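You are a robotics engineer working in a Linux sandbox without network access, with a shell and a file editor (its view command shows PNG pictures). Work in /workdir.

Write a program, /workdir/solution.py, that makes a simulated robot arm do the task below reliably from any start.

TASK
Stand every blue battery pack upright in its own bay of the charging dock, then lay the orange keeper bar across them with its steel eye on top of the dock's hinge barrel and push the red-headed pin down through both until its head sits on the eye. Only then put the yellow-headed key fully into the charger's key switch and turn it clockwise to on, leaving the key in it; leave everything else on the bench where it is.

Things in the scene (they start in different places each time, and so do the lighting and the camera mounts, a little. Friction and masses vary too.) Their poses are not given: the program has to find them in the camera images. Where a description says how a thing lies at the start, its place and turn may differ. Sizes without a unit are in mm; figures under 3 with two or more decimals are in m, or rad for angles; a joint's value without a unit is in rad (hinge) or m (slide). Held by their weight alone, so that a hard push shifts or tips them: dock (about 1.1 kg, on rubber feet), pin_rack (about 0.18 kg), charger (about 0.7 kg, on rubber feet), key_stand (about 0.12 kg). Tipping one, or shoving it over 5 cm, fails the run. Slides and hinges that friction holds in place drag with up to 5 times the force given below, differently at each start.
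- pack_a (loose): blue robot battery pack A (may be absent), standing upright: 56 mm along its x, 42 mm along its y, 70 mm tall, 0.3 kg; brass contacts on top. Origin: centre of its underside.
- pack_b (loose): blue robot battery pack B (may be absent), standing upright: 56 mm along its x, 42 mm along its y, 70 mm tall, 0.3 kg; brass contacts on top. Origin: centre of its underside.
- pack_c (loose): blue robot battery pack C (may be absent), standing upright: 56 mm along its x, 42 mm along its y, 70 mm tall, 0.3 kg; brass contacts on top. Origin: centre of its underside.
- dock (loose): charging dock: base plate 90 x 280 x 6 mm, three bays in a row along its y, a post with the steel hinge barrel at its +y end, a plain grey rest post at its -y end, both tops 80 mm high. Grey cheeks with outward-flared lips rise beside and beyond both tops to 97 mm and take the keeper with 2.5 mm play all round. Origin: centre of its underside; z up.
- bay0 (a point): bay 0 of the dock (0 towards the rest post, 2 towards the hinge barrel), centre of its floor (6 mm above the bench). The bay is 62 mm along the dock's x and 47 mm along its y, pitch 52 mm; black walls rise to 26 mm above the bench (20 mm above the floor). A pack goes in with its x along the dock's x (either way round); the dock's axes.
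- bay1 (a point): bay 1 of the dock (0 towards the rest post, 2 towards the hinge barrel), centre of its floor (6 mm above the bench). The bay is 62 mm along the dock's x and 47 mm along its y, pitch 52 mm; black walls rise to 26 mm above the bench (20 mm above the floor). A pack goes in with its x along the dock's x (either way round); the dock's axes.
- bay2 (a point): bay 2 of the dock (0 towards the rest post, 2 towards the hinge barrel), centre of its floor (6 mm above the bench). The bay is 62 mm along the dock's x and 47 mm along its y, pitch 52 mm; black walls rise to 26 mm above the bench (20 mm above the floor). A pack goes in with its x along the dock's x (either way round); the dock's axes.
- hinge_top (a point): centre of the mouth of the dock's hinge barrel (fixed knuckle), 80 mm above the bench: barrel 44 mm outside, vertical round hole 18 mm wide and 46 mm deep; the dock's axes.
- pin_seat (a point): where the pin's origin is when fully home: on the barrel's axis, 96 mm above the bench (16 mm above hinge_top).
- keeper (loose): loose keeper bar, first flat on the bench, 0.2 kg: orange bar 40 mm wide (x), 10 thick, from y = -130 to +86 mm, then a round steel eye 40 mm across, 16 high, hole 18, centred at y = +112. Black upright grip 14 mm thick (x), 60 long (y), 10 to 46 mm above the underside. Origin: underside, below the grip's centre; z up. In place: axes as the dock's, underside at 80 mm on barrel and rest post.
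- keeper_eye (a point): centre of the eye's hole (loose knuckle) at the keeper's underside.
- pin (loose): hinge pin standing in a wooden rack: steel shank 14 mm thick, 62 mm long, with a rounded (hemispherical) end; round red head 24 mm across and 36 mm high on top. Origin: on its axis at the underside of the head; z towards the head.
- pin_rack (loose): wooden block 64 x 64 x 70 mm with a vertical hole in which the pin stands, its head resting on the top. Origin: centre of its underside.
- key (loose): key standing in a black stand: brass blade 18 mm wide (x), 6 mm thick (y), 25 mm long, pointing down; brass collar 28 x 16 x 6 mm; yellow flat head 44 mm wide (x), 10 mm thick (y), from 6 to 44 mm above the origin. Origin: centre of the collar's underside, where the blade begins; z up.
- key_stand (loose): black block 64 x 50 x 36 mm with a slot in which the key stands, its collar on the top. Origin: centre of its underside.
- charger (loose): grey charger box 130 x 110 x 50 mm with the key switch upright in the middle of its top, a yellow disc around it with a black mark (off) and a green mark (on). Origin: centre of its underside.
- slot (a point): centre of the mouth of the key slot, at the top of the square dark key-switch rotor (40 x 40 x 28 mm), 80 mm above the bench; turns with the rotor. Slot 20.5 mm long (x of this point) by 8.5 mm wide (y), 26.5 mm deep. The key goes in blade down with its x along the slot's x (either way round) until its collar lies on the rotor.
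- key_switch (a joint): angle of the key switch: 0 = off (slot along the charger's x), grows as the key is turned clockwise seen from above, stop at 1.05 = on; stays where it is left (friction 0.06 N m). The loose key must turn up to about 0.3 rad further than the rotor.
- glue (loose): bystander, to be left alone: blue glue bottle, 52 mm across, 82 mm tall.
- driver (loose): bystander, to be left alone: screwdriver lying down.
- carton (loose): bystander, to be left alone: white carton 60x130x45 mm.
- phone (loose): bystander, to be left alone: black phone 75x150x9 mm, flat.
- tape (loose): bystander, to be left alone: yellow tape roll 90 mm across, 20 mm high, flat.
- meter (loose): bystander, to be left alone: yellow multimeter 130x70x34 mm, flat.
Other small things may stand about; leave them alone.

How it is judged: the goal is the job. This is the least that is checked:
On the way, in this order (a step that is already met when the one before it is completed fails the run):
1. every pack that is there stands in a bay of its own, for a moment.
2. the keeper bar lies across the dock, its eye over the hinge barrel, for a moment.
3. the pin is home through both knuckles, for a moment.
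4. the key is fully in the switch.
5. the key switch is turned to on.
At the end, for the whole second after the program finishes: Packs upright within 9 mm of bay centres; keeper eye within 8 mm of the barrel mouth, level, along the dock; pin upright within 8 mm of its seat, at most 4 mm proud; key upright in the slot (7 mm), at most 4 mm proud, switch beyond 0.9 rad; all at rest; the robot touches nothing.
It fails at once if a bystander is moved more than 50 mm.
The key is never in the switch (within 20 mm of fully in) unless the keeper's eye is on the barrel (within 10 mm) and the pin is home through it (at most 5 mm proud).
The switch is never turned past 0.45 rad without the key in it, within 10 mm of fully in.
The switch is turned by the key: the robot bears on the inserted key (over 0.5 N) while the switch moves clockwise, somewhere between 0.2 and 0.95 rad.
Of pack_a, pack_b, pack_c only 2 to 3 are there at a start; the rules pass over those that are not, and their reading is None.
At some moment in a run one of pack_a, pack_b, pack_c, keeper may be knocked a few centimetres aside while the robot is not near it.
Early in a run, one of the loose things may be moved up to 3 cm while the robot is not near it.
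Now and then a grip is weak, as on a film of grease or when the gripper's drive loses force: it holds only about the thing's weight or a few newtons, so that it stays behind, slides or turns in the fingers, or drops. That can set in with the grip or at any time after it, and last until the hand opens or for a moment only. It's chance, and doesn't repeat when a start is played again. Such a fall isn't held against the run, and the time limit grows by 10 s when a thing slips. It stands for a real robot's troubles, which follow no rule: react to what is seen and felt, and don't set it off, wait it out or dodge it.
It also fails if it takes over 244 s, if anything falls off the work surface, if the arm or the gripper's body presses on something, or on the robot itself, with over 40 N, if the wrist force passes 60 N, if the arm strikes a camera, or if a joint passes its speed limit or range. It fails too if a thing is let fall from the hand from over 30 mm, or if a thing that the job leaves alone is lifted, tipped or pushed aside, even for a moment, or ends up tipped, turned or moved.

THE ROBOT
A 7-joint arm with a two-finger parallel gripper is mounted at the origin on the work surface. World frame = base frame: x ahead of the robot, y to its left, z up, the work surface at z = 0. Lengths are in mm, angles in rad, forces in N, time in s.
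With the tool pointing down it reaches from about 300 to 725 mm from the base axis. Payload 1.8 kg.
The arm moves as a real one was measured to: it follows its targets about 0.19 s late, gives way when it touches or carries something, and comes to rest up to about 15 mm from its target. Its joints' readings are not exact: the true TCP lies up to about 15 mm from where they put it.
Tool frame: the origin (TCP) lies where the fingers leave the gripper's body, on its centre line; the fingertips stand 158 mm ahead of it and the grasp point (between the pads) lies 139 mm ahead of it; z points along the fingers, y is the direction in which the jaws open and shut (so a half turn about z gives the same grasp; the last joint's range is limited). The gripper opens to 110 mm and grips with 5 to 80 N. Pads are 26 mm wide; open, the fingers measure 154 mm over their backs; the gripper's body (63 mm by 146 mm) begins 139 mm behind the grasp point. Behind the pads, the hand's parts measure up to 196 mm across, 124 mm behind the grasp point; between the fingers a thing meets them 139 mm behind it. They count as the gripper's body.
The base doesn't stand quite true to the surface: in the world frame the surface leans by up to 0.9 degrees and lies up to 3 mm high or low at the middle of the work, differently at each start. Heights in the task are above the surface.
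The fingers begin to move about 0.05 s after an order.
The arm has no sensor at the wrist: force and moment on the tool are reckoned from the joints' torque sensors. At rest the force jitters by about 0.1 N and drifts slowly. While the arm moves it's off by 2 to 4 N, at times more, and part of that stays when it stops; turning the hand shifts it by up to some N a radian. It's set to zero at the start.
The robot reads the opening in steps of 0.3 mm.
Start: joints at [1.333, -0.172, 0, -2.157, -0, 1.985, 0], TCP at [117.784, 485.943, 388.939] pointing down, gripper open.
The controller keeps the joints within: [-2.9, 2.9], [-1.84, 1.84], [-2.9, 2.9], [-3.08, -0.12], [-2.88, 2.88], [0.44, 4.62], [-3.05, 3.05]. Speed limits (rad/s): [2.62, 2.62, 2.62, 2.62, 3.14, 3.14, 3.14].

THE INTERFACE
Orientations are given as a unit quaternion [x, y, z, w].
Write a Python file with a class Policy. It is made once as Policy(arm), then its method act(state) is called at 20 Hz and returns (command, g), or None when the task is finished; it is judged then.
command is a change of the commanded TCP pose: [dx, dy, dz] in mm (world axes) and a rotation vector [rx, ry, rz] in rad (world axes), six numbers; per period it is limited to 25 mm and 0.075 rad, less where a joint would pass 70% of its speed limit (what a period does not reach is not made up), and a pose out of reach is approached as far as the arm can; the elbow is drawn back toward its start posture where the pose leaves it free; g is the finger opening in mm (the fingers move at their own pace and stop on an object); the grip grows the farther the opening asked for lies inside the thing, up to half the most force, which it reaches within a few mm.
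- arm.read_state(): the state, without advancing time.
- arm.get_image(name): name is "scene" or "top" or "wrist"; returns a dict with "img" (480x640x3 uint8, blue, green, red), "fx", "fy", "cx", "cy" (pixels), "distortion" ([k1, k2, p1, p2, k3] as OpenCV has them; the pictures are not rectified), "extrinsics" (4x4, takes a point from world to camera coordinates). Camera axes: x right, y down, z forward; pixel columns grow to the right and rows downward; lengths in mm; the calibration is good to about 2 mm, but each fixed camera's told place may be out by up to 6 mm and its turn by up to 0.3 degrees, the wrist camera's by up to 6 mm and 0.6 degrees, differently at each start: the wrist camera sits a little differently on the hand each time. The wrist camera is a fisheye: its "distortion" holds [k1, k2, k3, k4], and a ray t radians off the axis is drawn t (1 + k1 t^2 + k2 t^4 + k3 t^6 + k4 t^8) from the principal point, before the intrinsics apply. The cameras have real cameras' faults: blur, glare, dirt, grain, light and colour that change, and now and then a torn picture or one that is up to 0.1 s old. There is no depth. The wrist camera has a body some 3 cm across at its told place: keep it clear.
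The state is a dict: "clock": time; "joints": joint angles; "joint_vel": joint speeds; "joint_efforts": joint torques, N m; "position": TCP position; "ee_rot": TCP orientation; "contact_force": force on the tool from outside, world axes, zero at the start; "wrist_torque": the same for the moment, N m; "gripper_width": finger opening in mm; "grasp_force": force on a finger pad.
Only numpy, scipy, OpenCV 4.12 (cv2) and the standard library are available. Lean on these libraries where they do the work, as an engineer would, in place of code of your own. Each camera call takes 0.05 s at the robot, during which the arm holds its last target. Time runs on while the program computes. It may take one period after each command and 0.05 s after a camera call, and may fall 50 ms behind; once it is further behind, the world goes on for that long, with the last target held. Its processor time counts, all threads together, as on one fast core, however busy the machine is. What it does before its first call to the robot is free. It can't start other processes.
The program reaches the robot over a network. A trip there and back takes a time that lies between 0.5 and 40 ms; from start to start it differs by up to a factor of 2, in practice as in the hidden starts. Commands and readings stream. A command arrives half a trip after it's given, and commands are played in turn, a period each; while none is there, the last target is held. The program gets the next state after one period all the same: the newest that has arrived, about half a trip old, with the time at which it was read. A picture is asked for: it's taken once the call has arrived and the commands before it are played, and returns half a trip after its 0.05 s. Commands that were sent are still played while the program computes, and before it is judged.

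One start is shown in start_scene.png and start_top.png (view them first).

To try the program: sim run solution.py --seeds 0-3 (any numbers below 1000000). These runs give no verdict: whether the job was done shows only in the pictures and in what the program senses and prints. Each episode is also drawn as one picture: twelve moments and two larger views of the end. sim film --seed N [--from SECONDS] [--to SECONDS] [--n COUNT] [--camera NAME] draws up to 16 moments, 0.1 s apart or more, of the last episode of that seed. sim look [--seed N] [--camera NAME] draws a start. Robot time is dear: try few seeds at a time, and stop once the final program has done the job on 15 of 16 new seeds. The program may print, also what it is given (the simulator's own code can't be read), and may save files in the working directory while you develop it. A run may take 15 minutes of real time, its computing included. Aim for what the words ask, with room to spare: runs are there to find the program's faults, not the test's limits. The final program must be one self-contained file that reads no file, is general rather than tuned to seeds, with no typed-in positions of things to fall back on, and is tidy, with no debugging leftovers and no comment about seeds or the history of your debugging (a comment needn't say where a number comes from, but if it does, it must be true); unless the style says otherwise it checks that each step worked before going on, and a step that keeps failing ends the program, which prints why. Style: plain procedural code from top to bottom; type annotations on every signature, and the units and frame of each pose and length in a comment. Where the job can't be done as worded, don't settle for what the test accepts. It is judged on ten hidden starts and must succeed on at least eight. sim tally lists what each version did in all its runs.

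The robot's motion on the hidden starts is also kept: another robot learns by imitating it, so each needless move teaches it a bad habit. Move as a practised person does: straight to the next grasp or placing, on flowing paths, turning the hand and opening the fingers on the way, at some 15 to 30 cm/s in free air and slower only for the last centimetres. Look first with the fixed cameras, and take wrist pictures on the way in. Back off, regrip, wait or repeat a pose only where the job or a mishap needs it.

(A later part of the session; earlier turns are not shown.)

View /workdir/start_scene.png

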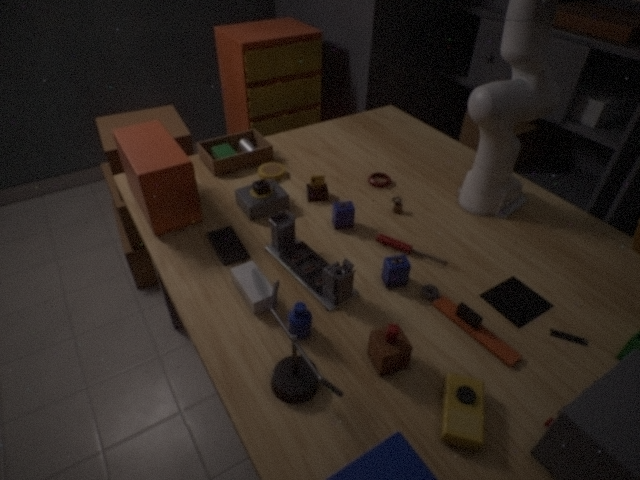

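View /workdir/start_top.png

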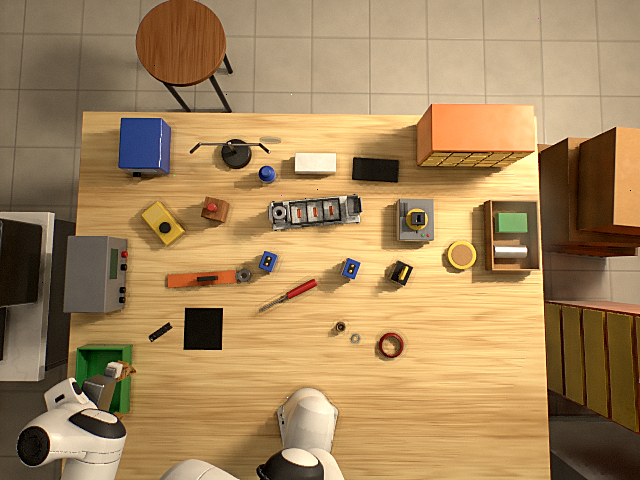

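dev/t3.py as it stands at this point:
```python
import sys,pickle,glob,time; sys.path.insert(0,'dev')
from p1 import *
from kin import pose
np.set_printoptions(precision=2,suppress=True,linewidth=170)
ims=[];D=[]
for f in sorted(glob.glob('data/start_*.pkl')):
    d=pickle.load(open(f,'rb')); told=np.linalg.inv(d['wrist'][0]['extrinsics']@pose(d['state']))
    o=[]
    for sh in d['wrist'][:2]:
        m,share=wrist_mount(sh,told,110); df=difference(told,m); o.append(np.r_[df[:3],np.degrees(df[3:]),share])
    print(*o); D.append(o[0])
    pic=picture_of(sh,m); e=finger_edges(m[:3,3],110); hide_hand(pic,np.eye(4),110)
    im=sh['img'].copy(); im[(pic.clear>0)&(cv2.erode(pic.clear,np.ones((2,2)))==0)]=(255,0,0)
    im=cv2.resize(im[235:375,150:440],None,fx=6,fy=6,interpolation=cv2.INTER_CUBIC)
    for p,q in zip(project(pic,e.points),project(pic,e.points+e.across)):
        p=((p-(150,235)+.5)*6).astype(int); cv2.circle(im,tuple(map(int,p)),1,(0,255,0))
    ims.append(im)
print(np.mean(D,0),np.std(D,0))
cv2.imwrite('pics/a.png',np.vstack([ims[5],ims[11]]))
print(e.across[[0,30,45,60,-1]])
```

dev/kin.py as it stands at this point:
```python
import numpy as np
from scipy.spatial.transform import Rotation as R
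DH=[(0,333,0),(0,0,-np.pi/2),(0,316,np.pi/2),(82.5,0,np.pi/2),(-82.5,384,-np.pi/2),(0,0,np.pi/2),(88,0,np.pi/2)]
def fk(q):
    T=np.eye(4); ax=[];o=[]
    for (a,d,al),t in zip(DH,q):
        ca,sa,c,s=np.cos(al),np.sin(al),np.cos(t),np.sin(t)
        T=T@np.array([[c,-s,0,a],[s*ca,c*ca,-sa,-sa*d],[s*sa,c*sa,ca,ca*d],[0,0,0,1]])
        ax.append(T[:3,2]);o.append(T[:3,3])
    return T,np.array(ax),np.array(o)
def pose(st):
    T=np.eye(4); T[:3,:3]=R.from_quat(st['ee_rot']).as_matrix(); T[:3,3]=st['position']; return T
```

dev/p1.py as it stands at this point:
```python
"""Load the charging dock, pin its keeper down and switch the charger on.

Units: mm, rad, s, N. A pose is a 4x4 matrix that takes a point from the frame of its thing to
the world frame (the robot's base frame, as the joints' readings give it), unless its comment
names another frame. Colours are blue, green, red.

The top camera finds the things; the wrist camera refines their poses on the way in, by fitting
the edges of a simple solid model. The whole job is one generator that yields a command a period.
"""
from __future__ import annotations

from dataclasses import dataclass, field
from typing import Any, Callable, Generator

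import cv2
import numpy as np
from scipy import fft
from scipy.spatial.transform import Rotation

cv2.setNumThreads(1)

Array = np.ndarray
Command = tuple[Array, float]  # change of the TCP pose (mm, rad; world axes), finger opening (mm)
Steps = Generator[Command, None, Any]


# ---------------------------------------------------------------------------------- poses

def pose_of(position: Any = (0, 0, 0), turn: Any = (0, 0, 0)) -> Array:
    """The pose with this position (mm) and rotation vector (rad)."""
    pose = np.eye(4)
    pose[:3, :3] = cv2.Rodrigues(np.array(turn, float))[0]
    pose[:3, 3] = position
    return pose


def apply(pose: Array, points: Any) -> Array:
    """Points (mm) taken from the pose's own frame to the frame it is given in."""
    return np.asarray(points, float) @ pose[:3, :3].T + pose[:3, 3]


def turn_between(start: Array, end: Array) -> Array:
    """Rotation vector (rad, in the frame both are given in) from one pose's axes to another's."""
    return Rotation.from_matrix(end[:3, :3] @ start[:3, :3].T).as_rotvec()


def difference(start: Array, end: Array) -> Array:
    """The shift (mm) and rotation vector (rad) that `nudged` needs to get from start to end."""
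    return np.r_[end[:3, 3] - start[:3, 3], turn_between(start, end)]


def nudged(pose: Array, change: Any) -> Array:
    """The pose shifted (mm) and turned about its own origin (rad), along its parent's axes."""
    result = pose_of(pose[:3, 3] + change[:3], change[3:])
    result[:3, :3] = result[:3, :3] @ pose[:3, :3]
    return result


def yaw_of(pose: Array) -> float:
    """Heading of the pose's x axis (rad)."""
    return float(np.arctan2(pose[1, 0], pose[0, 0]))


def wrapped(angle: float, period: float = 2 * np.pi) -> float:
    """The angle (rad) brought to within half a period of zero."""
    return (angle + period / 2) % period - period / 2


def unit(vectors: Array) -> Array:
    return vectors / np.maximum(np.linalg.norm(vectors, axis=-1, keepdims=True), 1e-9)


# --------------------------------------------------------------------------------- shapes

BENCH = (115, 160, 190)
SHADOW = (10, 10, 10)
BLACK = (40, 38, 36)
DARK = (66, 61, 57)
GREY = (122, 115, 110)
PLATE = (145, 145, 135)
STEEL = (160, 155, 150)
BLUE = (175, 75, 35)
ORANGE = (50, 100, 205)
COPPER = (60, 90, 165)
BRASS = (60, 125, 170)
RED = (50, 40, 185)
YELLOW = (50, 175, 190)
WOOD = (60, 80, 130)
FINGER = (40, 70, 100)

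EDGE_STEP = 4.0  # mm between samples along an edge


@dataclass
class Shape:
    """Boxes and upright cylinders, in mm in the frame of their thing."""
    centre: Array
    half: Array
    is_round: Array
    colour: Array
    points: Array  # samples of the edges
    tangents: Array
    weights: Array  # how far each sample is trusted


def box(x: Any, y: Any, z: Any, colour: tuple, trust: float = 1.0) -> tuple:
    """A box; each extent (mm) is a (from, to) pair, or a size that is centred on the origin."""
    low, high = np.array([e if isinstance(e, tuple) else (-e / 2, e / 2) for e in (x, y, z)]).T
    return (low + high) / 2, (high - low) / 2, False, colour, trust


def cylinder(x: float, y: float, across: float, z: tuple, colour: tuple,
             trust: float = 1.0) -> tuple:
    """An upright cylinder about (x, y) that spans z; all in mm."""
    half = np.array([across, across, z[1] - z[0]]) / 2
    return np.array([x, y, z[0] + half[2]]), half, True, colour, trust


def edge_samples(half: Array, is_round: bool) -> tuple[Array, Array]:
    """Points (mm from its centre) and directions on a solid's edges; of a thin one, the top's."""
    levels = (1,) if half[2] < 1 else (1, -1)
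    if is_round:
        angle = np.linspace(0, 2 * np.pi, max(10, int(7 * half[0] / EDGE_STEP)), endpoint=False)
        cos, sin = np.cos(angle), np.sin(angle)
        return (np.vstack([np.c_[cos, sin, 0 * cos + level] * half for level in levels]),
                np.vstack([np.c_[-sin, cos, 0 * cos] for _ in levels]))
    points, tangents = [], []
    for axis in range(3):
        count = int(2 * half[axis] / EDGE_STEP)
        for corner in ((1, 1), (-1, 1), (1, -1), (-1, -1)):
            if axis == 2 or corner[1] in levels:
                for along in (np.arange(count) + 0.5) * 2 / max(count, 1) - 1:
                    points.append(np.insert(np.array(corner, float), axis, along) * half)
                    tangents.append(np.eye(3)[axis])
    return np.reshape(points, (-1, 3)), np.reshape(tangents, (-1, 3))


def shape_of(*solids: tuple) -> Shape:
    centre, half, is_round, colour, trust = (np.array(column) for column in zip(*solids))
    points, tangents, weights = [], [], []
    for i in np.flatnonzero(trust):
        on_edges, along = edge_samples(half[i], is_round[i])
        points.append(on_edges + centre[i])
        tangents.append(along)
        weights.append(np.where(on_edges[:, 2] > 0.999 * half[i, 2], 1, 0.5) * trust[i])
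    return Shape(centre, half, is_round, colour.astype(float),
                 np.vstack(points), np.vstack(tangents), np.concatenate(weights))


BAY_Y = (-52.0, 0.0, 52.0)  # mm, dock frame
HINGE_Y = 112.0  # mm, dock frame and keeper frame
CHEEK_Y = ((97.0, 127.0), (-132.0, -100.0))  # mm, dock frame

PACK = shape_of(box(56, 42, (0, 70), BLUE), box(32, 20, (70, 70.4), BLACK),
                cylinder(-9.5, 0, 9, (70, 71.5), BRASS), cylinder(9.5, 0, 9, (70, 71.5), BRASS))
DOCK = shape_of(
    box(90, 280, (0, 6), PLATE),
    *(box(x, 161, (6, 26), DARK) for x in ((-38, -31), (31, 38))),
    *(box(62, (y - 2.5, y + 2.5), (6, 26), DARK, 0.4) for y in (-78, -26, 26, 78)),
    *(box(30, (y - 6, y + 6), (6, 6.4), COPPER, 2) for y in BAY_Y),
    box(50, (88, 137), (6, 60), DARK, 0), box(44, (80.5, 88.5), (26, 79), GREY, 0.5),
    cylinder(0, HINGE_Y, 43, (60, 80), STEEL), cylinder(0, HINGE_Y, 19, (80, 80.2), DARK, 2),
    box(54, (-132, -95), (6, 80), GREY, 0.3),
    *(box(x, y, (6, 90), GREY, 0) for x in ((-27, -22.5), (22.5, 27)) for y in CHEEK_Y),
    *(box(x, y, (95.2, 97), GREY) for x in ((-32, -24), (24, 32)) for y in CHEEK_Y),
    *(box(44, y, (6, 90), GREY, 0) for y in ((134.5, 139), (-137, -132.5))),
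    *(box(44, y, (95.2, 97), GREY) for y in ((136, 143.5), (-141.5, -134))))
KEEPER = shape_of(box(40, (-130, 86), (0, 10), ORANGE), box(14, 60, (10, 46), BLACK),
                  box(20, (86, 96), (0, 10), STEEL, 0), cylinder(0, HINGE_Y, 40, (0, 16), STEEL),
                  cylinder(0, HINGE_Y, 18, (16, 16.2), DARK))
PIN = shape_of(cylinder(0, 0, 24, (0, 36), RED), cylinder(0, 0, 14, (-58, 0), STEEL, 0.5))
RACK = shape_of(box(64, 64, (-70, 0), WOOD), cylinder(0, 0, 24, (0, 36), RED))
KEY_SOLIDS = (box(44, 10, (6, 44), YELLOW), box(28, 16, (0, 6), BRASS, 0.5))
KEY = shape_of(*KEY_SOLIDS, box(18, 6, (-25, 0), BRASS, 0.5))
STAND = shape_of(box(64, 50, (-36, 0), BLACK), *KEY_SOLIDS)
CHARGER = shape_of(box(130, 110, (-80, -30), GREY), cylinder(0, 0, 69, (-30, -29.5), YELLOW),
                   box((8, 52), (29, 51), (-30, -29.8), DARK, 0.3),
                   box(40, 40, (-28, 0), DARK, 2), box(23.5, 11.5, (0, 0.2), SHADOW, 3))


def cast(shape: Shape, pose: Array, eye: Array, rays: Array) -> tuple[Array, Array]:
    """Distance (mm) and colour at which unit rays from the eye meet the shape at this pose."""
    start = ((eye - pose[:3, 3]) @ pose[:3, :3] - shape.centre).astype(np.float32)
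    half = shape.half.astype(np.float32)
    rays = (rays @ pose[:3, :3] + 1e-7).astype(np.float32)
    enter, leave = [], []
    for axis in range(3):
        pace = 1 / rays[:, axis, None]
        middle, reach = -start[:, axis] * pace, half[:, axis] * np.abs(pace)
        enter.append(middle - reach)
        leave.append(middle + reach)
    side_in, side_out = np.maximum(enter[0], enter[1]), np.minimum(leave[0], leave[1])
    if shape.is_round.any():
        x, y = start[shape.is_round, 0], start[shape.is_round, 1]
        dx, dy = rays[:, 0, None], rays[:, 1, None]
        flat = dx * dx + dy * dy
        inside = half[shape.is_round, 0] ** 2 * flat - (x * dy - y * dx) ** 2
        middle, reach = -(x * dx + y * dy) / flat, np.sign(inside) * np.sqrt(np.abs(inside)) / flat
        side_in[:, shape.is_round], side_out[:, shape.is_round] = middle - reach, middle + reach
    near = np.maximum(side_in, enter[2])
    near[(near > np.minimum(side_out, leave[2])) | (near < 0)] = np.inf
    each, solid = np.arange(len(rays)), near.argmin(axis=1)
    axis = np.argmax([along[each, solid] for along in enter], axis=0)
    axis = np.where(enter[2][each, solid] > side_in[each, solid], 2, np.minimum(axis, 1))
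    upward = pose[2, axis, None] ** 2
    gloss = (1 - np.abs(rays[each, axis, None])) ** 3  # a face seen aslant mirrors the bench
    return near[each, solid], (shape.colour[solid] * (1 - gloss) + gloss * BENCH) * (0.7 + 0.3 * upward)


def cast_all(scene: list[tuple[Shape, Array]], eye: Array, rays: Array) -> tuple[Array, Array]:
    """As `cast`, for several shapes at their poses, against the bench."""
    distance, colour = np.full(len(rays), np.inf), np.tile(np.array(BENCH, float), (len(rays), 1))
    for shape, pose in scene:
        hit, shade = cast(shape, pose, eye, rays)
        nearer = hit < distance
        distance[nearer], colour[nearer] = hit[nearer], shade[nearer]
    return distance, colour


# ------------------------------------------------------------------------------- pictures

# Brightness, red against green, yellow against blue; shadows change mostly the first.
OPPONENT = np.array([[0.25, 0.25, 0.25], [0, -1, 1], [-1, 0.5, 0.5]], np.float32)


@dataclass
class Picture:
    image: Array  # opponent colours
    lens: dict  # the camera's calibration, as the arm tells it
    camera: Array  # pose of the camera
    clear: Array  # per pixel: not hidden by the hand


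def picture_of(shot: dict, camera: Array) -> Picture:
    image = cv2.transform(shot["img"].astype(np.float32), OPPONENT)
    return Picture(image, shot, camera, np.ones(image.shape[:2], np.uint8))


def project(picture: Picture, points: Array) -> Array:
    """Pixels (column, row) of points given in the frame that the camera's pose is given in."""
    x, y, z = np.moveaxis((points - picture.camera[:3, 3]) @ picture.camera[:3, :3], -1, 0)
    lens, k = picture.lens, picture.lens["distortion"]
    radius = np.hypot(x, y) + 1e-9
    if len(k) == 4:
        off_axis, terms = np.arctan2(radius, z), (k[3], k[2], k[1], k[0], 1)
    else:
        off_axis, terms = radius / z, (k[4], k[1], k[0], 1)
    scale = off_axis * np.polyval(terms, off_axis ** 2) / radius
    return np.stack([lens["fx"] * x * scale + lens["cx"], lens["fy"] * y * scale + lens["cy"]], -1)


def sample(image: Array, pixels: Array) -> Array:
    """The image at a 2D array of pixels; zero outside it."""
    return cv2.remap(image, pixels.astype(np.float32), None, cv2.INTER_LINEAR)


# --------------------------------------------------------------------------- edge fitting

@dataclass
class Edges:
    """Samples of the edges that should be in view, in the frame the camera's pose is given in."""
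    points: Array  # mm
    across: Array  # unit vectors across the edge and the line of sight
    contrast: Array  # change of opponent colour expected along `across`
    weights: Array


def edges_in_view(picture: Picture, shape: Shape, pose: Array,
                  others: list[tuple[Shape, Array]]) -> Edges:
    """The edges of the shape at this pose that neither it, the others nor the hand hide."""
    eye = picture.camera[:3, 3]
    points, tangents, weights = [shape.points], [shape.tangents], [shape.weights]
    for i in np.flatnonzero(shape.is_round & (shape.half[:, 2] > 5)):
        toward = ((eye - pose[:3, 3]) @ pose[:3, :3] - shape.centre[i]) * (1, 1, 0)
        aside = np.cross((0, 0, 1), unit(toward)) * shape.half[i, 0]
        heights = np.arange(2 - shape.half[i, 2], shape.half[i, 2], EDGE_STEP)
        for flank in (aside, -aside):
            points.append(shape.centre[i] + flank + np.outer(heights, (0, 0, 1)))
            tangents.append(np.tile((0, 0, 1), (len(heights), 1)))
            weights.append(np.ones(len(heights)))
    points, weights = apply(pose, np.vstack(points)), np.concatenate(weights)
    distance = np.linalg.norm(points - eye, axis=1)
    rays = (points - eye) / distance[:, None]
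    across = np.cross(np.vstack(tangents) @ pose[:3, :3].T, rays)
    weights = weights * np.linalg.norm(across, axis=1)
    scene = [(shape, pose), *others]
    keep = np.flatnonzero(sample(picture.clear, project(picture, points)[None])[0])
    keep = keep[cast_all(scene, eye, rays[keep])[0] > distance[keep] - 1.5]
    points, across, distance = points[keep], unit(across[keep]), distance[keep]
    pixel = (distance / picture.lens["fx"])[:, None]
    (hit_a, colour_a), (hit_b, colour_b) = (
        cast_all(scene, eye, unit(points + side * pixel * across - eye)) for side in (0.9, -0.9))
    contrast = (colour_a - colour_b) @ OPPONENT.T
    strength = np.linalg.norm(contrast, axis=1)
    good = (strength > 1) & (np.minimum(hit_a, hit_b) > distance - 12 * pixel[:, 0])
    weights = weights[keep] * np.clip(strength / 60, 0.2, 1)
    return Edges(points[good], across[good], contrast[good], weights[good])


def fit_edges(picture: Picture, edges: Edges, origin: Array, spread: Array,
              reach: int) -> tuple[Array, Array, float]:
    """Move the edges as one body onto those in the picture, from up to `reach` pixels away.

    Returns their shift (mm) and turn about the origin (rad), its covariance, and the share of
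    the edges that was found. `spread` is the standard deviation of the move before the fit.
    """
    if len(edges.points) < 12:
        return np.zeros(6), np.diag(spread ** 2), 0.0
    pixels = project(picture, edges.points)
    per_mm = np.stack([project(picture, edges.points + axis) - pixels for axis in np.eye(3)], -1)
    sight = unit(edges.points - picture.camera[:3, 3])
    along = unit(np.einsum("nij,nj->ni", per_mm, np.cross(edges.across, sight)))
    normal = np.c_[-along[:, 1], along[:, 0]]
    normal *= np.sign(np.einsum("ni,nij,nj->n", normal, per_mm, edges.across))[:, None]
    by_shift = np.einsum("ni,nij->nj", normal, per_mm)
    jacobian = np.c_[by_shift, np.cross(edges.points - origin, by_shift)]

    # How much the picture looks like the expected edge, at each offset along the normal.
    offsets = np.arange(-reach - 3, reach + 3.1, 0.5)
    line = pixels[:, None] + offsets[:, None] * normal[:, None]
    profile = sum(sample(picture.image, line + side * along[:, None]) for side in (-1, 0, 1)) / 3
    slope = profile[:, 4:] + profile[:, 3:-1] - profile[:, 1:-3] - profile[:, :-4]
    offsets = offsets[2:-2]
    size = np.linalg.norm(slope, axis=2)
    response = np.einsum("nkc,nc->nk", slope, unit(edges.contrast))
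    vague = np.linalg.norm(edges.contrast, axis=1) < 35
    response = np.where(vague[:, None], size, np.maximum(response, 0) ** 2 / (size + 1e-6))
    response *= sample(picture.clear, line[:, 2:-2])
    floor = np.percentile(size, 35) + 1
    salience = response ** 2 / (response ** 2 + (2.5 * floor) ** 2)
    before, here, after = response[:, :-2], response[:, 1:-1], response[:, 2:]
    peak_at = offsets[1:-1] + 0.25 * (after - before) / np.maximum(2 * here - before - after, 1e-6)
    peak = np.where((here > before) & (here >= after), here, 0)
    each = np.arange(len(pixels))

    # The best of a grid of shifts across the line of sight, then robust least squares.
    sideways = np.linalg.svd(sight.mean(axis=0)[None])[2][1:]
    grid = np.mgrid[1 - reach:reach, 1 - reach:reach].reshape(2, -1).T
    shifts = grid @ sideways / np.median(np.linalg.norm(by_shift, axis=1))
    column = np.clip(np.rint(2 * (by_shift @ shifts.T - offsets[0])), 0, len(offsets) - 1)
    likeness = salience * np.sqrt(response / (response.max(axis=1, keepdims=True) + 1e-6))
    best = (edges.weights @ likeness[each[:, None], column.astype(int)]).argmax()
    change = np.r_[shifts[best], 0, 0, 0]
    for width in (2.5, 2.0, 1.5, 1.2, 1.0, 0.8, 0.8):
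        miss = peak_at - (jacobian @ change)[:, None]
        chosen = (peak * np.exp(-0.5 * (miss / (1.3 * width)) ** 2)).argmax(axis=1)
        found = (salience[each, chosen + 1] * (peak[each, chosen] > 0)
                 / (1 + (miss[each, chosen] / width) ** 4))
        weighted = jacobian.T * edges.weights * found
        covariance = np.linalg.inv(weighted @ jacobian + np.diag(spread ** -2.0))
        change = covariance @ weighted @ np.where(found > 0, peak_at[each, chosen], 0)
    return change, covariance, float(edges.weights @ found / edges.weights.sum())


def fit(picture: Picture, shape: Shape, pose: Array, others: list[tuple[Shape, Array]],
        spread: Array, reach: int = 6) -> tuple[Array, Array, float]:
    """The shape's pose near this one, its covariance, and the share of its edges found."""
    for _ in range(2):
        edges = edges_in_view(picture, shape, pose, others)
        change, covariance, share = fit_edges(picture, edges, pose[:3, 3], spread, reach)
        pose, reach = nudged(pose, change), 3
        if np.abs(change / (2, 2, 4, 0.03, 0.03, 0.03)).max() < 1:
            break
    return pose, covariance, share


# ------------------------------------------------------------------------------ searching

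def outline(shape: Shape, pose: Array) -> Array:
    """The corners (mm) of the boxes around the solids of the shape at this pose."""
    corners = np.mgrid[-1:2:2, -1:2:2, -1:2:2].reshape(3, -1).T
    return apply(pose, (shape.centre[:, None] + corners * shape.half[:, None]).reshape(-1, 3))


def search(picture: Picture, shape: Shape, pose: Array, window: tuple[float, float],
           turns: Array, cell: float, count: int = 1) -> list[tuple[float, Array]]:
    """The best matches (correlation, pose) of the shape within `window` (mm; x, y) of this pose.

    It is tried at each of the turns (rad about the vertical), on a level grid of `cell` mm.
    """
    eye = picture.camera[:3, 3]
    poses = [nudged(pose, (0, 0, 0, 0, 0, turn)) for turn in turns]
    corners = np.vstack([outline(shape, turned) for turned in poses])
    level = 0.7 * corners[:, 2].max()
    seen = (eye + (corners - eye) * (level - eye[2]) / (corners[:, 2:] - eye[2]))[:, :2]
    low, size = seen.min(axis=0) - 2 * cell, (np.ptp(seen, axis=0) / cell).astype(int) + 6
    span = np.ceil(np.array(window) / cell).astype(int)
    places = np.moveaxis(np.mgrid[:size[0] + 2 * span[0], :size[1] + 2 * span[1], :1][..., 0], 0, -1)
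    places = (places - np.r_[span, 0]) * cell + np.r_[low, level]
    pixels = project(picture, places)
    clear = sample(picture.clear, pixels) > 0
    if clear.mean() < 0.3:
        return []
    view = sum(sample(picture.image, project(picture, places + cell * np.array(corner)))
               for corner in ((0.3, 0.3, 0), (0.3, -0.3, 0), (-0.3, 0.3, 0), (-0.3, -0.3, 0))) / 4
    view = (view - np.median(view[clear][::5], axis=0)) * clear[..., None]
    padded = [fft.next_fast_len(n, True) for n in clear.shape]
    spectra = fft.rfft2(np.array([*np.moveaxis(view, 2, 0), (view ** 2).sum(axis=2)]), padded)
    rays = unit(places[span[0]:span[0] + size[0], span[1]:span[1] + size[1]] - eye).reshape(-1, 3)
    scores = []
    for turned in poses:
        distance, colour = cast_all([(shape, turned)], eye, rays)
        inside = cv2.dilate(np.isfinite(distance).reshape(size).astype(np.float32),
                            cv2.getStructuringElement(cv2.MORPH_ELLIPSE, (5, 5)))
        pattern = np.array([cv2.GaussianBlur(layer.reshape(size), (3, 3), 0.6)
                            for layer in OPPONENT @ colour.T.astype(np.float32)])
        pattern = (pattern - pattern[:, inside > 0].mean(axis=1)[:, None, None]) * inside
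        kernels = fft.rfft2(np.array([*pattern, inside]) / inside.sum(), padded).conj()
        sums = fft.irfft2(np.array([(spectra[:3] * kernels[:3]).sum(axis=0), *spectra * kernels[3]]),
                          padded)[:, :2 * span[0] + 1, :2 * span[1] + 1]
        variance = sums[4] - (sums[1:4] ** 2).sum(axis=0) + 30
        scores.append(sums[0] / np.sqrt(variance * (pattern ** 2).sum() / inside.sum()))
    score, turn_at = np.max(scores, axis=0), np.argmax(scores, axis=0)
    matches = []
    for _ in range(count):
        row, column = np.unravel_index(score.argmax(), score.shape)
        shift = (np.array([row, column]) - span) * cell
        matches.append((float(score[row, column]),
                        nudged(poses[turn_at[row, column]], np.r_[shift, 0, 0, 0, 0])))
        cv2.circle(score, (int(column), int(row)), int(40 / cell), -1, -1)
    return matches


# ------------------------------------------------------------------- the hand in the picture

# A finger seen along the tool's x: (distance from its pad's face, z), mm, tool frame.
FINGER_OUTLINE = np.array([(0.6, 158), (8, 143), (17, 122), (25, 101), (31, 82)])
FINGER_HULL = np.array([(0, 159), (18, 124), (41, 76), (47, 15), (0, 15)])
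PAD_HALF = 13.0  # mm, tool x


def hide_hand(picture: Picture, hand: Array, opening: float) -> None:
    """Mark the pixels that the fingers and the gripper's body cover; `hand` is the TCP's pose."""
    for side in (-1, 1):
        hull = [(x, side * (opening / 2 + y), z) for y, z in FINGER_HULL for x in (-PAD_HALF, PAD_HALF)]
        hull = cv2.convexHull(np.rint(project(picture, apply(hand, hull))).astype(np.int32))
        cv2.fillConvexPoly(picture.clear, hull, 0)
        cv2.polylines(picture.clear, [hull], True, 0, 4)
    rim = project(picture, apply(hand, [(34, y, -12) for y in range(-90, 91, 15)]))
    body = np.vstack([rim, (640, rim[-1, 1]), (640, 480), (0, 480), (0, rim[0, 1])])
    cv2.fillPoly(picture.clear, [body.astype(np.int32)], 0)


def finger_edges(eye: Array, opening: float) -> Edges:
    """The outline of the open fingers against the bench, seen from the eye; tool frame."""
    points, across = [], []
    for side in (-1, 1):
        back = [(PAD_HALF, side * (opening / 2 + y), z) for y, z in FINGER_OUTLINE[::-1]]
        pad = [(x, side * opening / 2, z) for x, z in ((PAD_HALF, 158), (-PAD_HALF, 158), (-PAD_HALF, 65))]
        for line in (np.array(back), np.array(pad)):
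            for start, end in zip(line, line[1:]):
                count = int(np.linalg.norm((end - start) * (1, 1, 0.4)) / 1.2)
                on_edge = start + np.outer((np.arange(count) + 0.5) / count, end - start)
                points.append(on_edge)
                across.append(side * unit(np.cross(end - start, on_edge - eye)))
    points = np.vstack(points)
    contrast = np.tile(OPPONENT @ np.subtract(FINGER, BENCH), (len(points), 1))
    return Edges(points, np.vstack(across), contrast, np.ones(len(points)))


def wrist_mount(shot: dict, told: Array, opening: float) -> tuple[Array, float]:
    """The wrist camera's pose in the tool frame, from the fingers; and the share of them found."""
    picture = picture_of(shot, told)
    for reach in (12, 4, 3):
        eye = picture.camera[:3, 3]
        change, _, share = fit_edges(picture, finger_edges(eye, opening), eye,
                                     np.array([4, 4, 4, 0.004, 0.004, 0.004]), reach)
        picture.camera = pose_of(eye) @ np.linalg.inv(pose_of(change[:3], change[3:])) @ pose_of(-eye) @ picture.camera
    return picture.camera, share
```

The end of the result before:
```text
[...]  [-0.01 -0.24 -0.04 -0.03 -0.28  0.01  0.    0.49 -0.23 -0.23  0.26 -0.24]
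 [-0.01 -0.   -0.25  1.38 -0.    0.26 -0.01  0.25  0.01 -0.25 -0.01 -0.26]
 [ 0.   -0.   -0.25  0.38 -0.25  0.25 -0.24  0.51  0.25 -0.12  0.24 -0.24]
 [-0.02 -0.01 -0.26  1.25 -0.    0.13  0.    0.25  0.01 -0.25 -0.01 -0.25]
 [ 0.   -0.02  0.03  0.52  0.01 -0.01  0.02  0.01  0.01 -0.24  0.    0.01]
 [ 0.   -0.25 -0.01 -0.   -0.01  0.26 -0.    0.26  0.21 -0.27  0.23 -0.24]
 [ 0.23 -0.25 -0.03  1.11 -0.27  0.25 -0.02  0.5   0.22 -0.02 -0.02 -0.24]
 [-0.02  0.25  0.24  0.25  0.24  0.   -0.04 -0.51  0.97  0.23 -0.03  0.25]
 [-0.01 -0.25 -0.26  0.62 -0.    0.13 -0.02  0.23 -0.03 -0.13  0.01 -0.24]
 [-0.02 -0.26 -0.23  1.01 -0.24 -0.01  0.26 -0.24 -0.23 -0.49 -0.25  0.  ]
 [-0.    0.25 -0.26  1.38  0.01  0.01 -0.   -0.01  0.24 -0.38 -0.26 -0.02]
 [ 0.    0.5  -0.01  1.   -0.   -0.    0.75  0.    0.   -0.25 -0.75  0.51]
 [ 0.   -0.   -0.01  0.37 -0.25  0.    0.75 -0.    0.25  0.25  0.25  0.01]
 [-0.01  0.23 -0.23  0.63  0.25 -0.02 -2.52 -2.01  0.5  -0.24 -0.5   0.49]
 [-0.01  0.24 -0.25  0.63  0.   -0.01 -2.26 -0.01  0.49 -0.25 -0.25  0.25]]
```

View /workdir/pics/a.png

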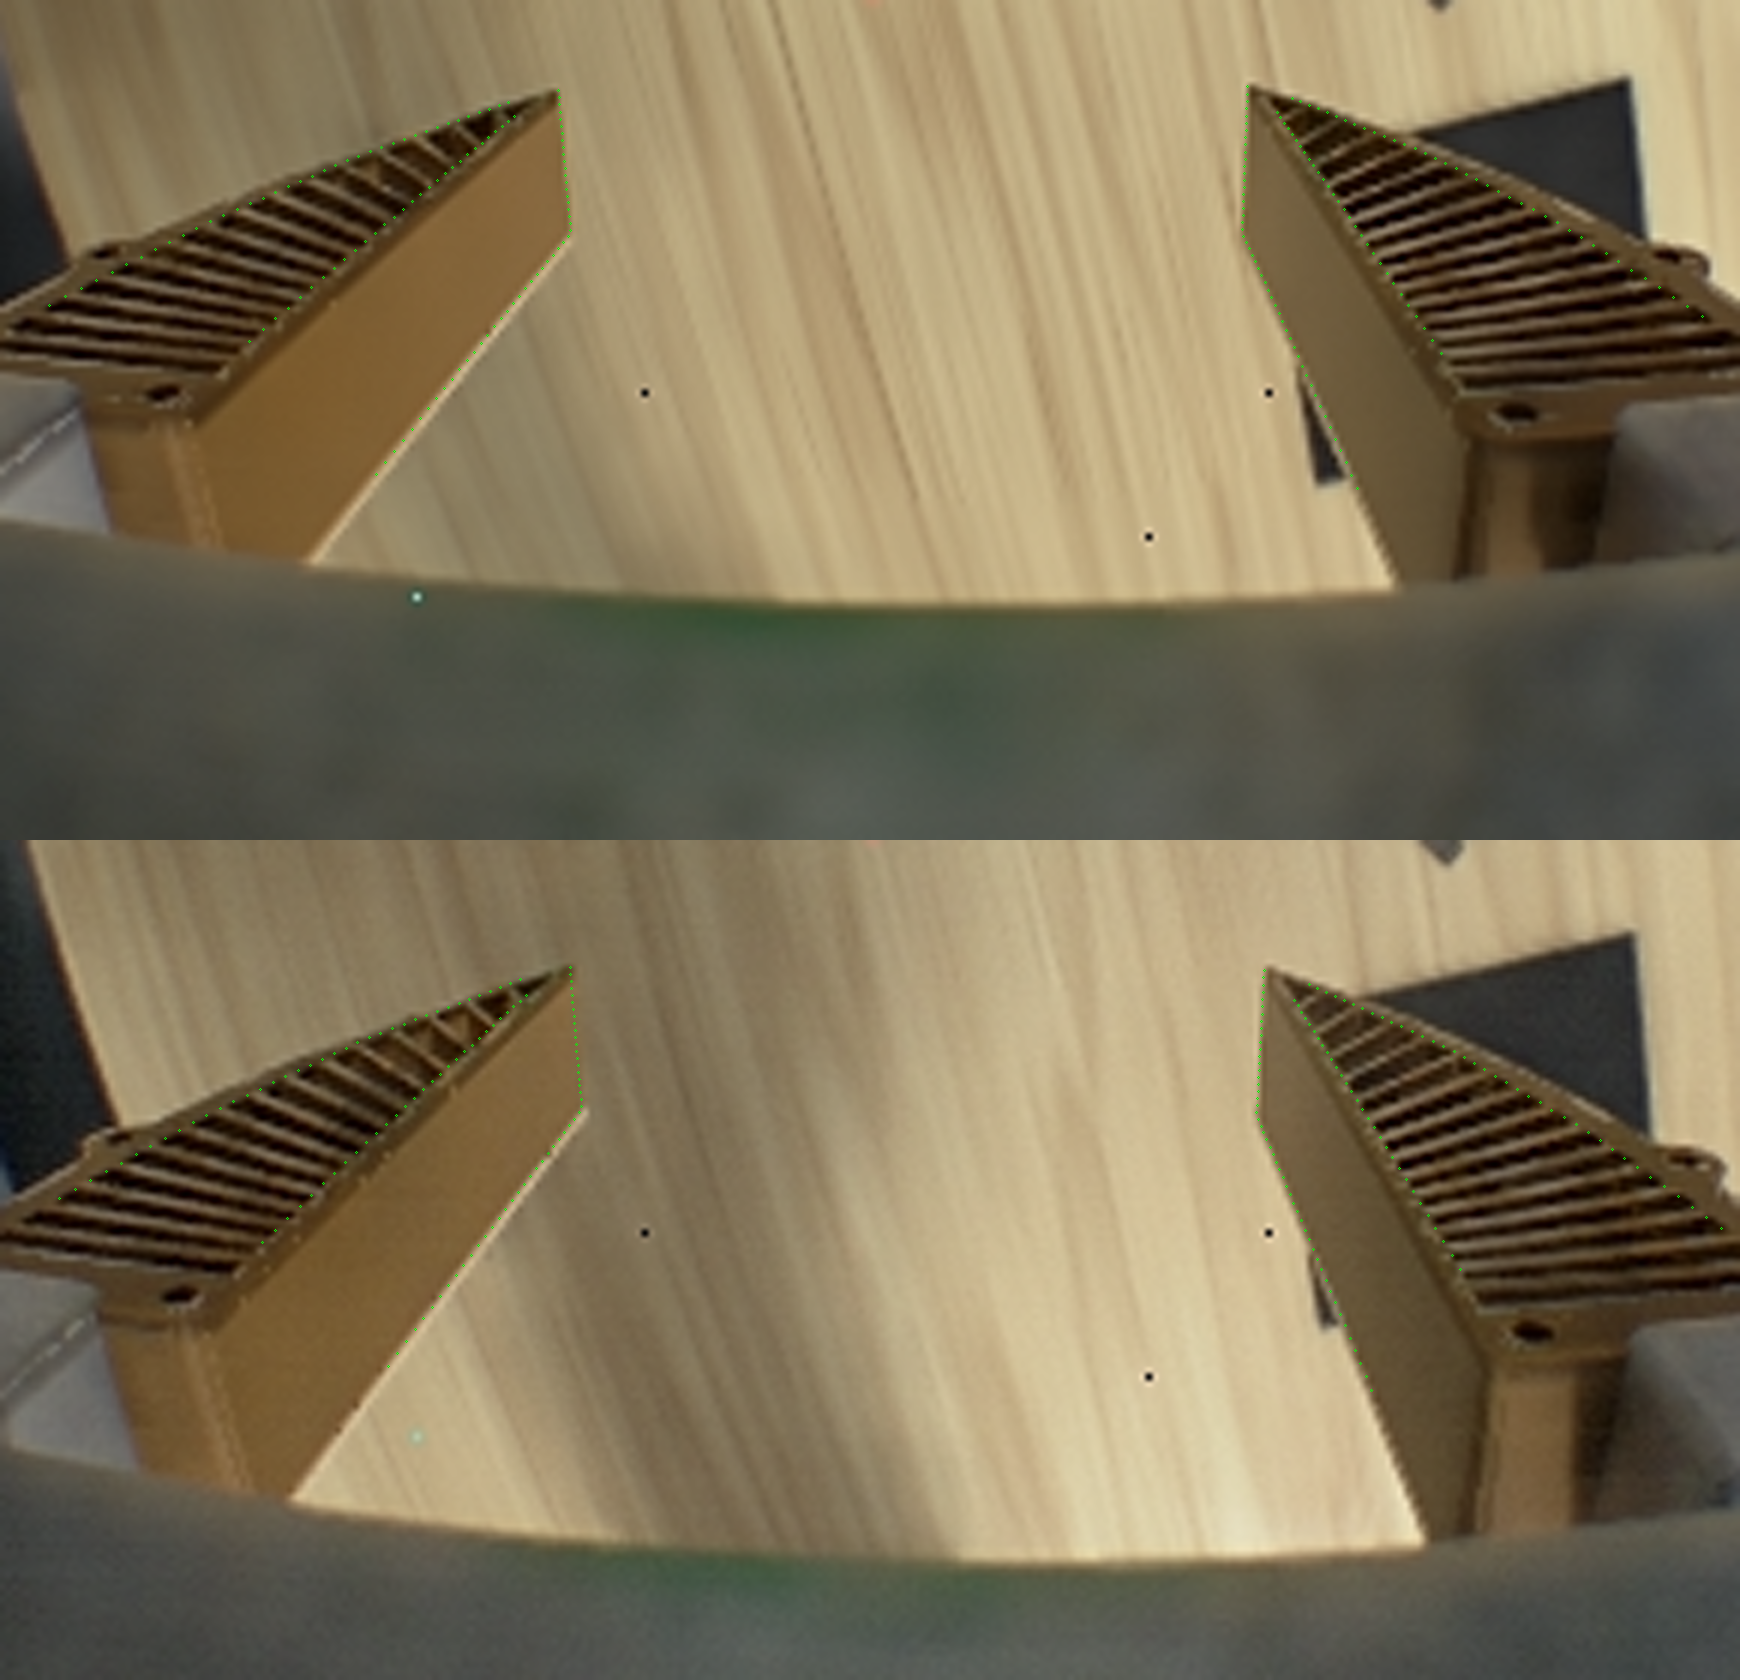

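```bash
cd /workdir; export OMP_NUM_THREADS=1 OPENBLAS_NUM_THREADS=1; python3 - <<'E'
s=open('dev/p1.py').read()
a=s.index('# A finger seen along'); b=s.index('FINGER_HULL =')
s=s[:a]+'''# Points on a finger: (x, distance from its pad's face, z), mm, tool frame. Each line comes with
# the colours on its two sides: first the pad's outline, then that of the dark ribbed hollow.
FINGER_LINES = ((((12.4, 0.3, 157), (-12.7, 0.3, 157), (-12.7, 0.3, 70)), FINGER, BENCH),
                (((12.4, 31.5, 55), (12.4, 26.5, 85), (12.4, 18.6, 115)), SHADOW, FINGER),
                (((12.4, 1.8, 140), (12.4, 1.8, 50)), SHADOW, FINGER))
'''+s[b:]
a=s.index('def finger_edges(')
s=s[:a]+'''def finger_edges(eye: Array, opening: float) -> Edges:
    """The edges of the open fingers as seen from the eye; tool frame."""
    points, across, contrast = [], [], []
    for side in (-1, 1):
        for corners, inner, outer in FINGER_LINES:
            corners = np.add(corners, (0, opening / 2, 0)) * (1, side, 1)
            for start, end in zip(corners, corners[1:]):
                count = int(np.linalg.norm((end - start) * (1, 1, 0.4)) / 1.2)
                points.append(start + np.outer((np.arange(count) + 0.5) / count, end - start))
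                across.append(side * unit(np.cross(end - start, points[-1] - eye)))
                contrast += [OPPONENT @ np.subtract(inner, outer)] * count
    return Edges(np.vstack(points), np.vstack(across), np.array(contrast), np.ones(len(contrast)))


def wrist_mount(shot: dict, told: Array, opening: float) -> tuple[Array, float]:
    """The wrist camera's pose in the tool frame, from the fingers; and the share of them found."""
    eye = told[:3, 3]
    picture, edges = picture_of(shot, told), finger_edges(eye, opening)
    for reach in (13, 4, 3):
        change, _, share = fit_edges(picture, edges, eye, np.repeat([3.5, 0.003], 3), reach)
        picture.camera = pose_of(eye) @ np.linalg.inv(nudged(pose_of(eye), change)) @ picture.camera
    return picture.camera, share
'''
a=s.index('    # The best of a grid of shifts'); b=s.index('    for width in (2.5')
s=s[:a]+'''    # The best of a grid of moves: across the line of sight, along it, and about the loosest axis.
    axes = np.zeros((4, 6))
    axes[:3, :3] = np.linalg.svd(sight.mean(axis=0)[None])[2][[1, 2, 0]]
    axes[3, 3 + spread[3:].argmax()] = 1
    axes /= np.percentile(np.abs(jacobian @ axes.T), 90, axis=0)[:, None] / 1.5
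    counts = np.minimum(2 / np.linalg.norm(axes / spread, axis=1), np.array([1, 1, 0.4, 0.4]) * reach / 1.5)
    moves = np.stack(np.meshgrid(*(np.arange(-n, n + 1) for n in np.rint(counts))), -1).reshape(-1, 4) @ axes
    likeness = salience * np.sqrt(response / (response.max(axis=1, keepdims=True) + 1e-6))
    likeness = cv2.dilate(likeness, np.ones((1, 3))) * edges.weights[:, None]
    few = each[::1 + len(each) // 130]
    column = np.clip(2 * (jacobian[few] @ moves.T - offsets[0]) + 0.5, 0, len(offsets) - 1)
    change = moves[likeness[few[:, None], column.astype(int)].sum(axis=0).argmax()]
'''+s[b:]
s=s.replace('for width in (2.5, 2.0, 1.5, 1.2, 1.0, 0.8, 0.8)','for width in (2.0, 1.6, 1.3, 1.0, 0.9, 0.8)')
s=s.replace('[(34, y, -12) for','[(33, y, -13) for')
open('dev/p1.py','w').write(s)
E
python3 dev/t3.py | head -17
cat > dev/p2.py <<'E'


# ------------------------------------------------------------------------------- the servo

PERIOD = 0.05  # s
# Per joint: link length (mm), offset (mm) and twist (rad), in the modified Denavit-Hartenberg form.
LINKS = ((0, 333, 0), (0, 0, -np.pi / 2), (0, 316, np.pi / 2), (82.5, 0, np.pi / 2),
         (-82.5, 384, -np.pi / 2), (0, 0, np.pi / 2), (88, 0, np.pi / 2))
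STICTION = np.array([0.004, 0.011, 0.004, 0.015, 0.012, 0.017, 0.014])  # rad, made up for per joint
LAGS = np.array([0.12, 0.18, 0.25, 0.37])  # s; the arm is at about the mean of its path that long ago
PAR = dict(ki=3.0, kp=0.4, kr=2.0, delta=0.003, hs=1.0, rate=0.5)


@dataclass
class Robot:
    arm: Any
    state: dict
    hand: Array  # pose of the TCP, as read
    path: Array  # pose of the TCP on the planned path
    commanded: Array  # pose of the TCP, as commanded
    opening: float = 110.0  # mm, as commanded
    velocity: Array = field(default_factory=lambda: np.zeros(6))  # of the path; mm/s, rad/s
    trail: list[tuple[float, Array]] = field(default_factory=list)  # recent times and path poses
    behind: Array = field(default_factory=lambda: np.zeros(6))  # what the arm will not catch up by itself
    trim: Array = field(default_factory=lambda: np.zeros(6))  # its integral, added to the path
    push: Array = field(default_factory=lambda: np.zeros(6))
    slack: Array = field(default_factory=lambda: np.zeros(7))  # per joint, -1 to 1: which way it was last driven
    mount: Array = field(default_factory=lambda: np.eye(4))  # wrist camera, tool frame
    told_mount: Array = field(default_factory=lambda: np.eye(4))


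def tcp_pose(state: dict) -> Array:
    return pose_of(state["position"], Rotation.from_quat(state["ee_rot"]).as_rotvec())


def jacobian_at(joints: Array, point: Array) -> Array:
    """Shift (mm) of a point that moves with the hand, and the hand's turn (rad), per rad of each joint."""
    frame, columns = np.eye(4), []
    for (length, offset, twist), angle in zip(LINKS, joints):
        frame = frame @ pose_of((length, 0, 0), (twist, 0, 0)) @ pose_of((0, 0, offset), (0, 0, angle))
        columns.append(np.r_[np.cross(frame[:3, 2], point - frame[:3, 3]), frame[:3, 2]])
    return np.array(columns).T


TIP = pose_of((0, 0, 170))  # tool frame: the point that the servo keeps on its path


def step(robot: Robot, grip: Any = 1.0) -> Steps:
    """Advance the path by one period and send the arm after it.

    The joints stick, so each is led by its play in the direction it is to move, and what error
    remains is integrated. `grip` scales that integration, for each of the six axes.
    """
    now = robot.state["clock"]
    tip = robot.path @ TIP
    robot.trail = [entry for entry in robot.trail if entry[0] > now - 0.7] or [(now - 1, tip)]
    times, offsets = zip(*((time, difference(tip, pose)) for time, pose in robot.trail))
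    expected = np.array([np.interp(now - LAGS, times, axis).mean() for axis in np.transpose(offsets)])
    robot.behind = difference(robot.hand @ TIP, nudged(tip, expected))
    calm = 1 / (1 + (np.linalg.norm(expected * (1, 1, 0.3, 0, 0, 100)) / 12) ** 2)
    robot.trim += PERIOD * (np.repeat([PAR['ki'], PAR['kr']], 3) * calm * grip * robot.behind - 1.0 * (1 - calm) * robot.trim)
    robot.trim = np.clip(robot.trim, np.repeat([-20, -0.04], 3), np.repeat([20, 0.04], 3))
    push = robot.trim + PAR['kp'] * calm * grip * robot.behind
    jacobian = jacobian_at(robot.state["joints"], apply(robot.hand, TIP[:3, 3]))
    turned = np.linalg.pinv(jacobian) @ (robot.velocity * PERIOD + push - robot.push)
    robot.slack = np.clip(robot.slack + np.clip(turned / PAR['delta'], -PAR['rate'], PAR['rate']), -1, 1)
    robot.push = push
    tip = nudged(tip, robot.velocity * PERIOD)
    robot.path = tip @ np.linalg.inv(TIP)
    robot.trail.append((now, tip))
    wanted = nudged(tip, push + jacobian @ (PAR['hs'] * STICTION * robot.slack)) @ np.linalg.inv(TIP)
    command = difference(robot.commanded, wanted)
    command /= max(1, np.linalg.norm(command[:3]) / 24, np.linalg.norm(command[3:]) / 0.072)
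    robot.commanded = nudged(robot.commanded, command)
    yield command, robot.opening
    robot.hand = tcp_pose(robot.state)
E
cat > dev/t5.py <<'E'
import sys; sys.path.insert(0,'dev')
exec(open('dev/p1.py').read()+open('dev/p2.py').read())
from kin import fk
np.set_printoptions(precision=2,suppress=True,linewidth=170)
def jac(q):
    T,ax,o=fk(q); T=T@pose_of((0,0,190.5)); return T,np.vstack([np.cross(ax,T[:3,3]-o).T/1000,ax.T])
def trial(seed):
    rng=np.random.default_rng(seed)
    q=np.array([.7,-.1,0,-2.2,0,2.1,0]); qc=q.copy(); v=np.zeros(7)
    h=np.array([.018,.016,.013,.02,.02,.024,.02])*rng.uniform(.7,1.3,7); b=np.array([0,-.01,0,0,0,-.003,0])+rng.normal(0,.003,7)
    Tc=np.array([.1,.18,.08,.17,.12,.16,.16]); m=np.array([.01,.013,.006,.007,.003,.008,.008])
    def st(t):
        T=jac(q)[0]; return dict(clock=t,joints=q.copy(),position=T[:3,3],ee_rot=Rotation.from_matrix(T[:3,:3]).as_quat())
    T=jac(q)[0]; r=Robot(None,st(0),T,T.copy(),T.copy()); C=T.copy(); hist=[qc.copy()]*9; t=0
    az=rng.uniform(-.7,.3); rad=rng.uniform(400,700); goal=np.array([rad*np.cos(az),rad*np.sin(az)]); dyaw=rng.uniform(-1.2,1.2); z0=T[2,3]-170
    out=[];cm=[]; arrived=None
    for k in range(200):
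        tip=(r.path@TIP)[:3,3]; d=goal-tip[:2]; n=np.linalg.norm(d)
        if n<12 and arrived is None: arrived=k
        if arrived and k-arrived in(8,16): goal=goal+rng.normal(0,1,2)
        vd=np.r_[unit(d)*min(260,np.sqrt(2*450*n),5*n),0,0,0,np.clip(4*dyaw,-1.1,1.1)]
        left=tip[2]-(z0-90)
        if arrived: vd[2]=-np.interp(left,[0,15,70],[25,35,160])
        r.velocity=r.velocity+np.clip(vd-r.velocity,-np.repeat([40,.2],3),np.repeat([40,.2],3)); dyaw-=r.velocity[5]*.05
        g=step(r); c,_=next(g); C=nudged(C,c); cm.append(c[:3]-r.velocity[:3]*.05)
        for it in range(2):
            T,J=jac(qc); Ji=np.linalg.pinv(J); qc=qc+Ji@(difference(T,C)/[1000,1000,1000,1,1,1])
            if it==0: qc=qc+.038*(np.eye(7)-Ji@J)@(-qc*[0,0,1,0,0,0,0])
        for i in range(5+(7 if k%5==0 else 0)):
            hist.append(qc.copy()); f=m*v/.01+hist[-9]-q-b; v=np.sign(f)*np.maximum(abs(f)-h,0)/(m/.01+Tc); q=q+v*.01; t+=.01
        r.state=st(t); list(g)
        p=(r.hand@TIP)[:3,3]
        if arrived: out.append((p[2]-(z0-90),np.linalg.norm(p[:2]-goal),np.degrees(np.linalg.norm(turn_between(r.hand,r.path)))))
        if p[2]<z0-90: break
    out=np.array(out)[::-1]
    return [np.interp(z,out[:,0],out[:,1]) for z in (50,25,10,0)]+[out[0,2],np.abs(cm[-20:]).max()]
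base=dict(PAR)
for ch in [{},dict(hs=0),dict(hs=0,ki=5,kp=.8),dict(hs=.6),dict(ki=2),dict(ki=4,kp=.8),dict(kp=.8),dict(delta=.008),dict(delta=.008,kp=.8,ki=4),dict(kr=.5),dict(kr=.5,kp=.8,ki=4,delta=.008),dict(rate=.25)]:
    PAR.update(base); PAR.update(ch); o=np.array([trial(s) for s in range(12)]); print(ch,o.mean(0),o.max(0))
E
python3 dev/t5.py
```

```text
[ 1.5   4.38  1.69 -0.11 -0.08  0.04  0.52] [ 1.51  4.3   1.75 -0.11 -0.07 -0.    0.54]
[ 2.26 -2.44  1.24 -0.54  0.    0.03  0.61] [ 2.21 -2.38  1.2  -0.54  0.02  0.05  0.61]
[ 3.62  0.06 -1.17  0.25 -0.1  -0.47  0.6 ] [ 3.61  0.06 -1.2   0.25 -0.09 -0.46  0.59]
[-1.1  -0.01  2.33 -0.26 -0.03 -0.08  0.57] [-1.09  0.01  2.34 -0.27 -0.03 -0.06  0.57]
[-4.84 -0.97 -1.99  0.01 -0.23 -0.22  0.65] [-4.91 -0.98 -2.04  0.   -0.21 -0.21  0.66]
[-2.32  0.18 -4.87 -0.21  0.    0.09  0.65] [-2.25  0.13 -4.85 -0.21 -0.02  0.07  0.64]
[-0.33 -1.85  4.29 -0.26  0.01 -0.07  0.49] [-0.57 -1.68  4.21 -0.25  0.09 -0.01  0.48]
[-1.05  2.46  0.61  0.01  0.23  0.07  0.6 ] [-1.01  2.43  0.64  0.01  0.22  0.05  0.6 ]
[ 0.53  3.02  0.79  0.27  0.06 -0.46  0.65] [ 0.52  3.04  0.79  0.28  0.06 -0.46  0.65]
[-0.29 -1.93  1.71  0.03 -0.3  -0.17  0.63] [-0.26 -1.9   1.69  0.03 -0.3  -0.16  0.63]
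[ 2.53  3.87 -3.23 -0.27 -0.04 -0.05  0.7 ] [ 2.51  3.88 -3.25 -0.27 -0.04 -0.05  0.71]
[ 3.47 -0.65 -1.09  0.2   0.02 -0.15  0.59] [ 3.46 -0.66 -0.94  0.19  0.02 -0.14  0.59]
[-2.4   0.83  5.55 -0.04 -0.16 -0.19  0.61] [-2.46  0.82  5.44 -0.06 -0.14 -0.17  0.6 ]
[ 0.05 -2.35  3.27  0.15 -0.35 -0.27  0.62] [ 0.05 -2.31  3.24  0.16 -0.35 -0.27  0.62]
[ 2.26 -1.11  1.23 -0.22 -0.31 -0.03  0.62] [ 2.36 -1.28  1.26 -0.24 -0.33 -0.09  0.62]
[-2.09  5.3   3.38 -0.3   0.24 -0.06  0.62] [-2.08  5.32  3.38 -0.3   0.24 -0.05  0.62]
[ 0.11  0.55  0.86 -0.08 -0.06 -0.12  0.61] [2.31 2.43 2.69 0.22 0.17 0.16 0.05]
{} [4.67 2.92 1.81 2.18 0.29 3.11] [8.62 6.4  3.66 5.55 0.64 5.11]
{'hs': 0} [5.61 3.92 1.69 1.33 0.32 2.55] [14.44  7.29  3.8   3.09  0.72  4.22]
{'hs': 0, 'ki': 5, 'kp': 0.8} [6.17 3.79 2.64 2.52 0.37 4.84] [14.7   7.26  6.3   8.12  0.93  7.81]
{'hs': 0.6} [4.97 3.05 1.45 1.17 0.27 2.34] [10.91  6.88  2.61  2.87  0.44  4.  ]
{'ki': 2} [4.32 2.77 1.67 1.33 0.23 1.84] [7.92 5.57 3.77 2.72 0.38 2.64]
{'ki': 4, 'kp': 0.8} [4.39 3.57 4.25 4.02 0.41 8.71] [ 8.63 10.2   7.03  7.65  0.73 11.45]
{'kp': 0.8} [4.09 2.9  3.75 3.99 0.41 7.22] [8.16 8.37 6.47 9.52 0.79 9.66]
{'delta': 0.008} [4.68 2.61 1.38 0.95 0.24 1.81] [8.07 6.69 2.6  2.32 0.48 2.59]
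{'delta': 0.008, 'kp': 0.8, 'ki': 4} [4.51 3.13 2.92 2.75 0.29 6.27] [ 8.34  7.58  7.01  3.85  0.5  10.55]
{'kr': 0.5} [4.66 3.19 2.1  2.29 0.52 3.43] [8.57 6.35 4.78 5.53 0.93 5.26]
{'kr': 0.5, 'kp': 0.8, 'ki': 4, 'delta': 0.008} [4.43 3.15 2.9  2.86 0.43 6.43] [ 8.18  7.26  6.88  4.26  0.73 10.69]
{'rate': 0.25} [5.03 3.   1.69 1.86 0.28 2.92] [10.28  6.37  2.99  5.11  0.62  4.06]
```

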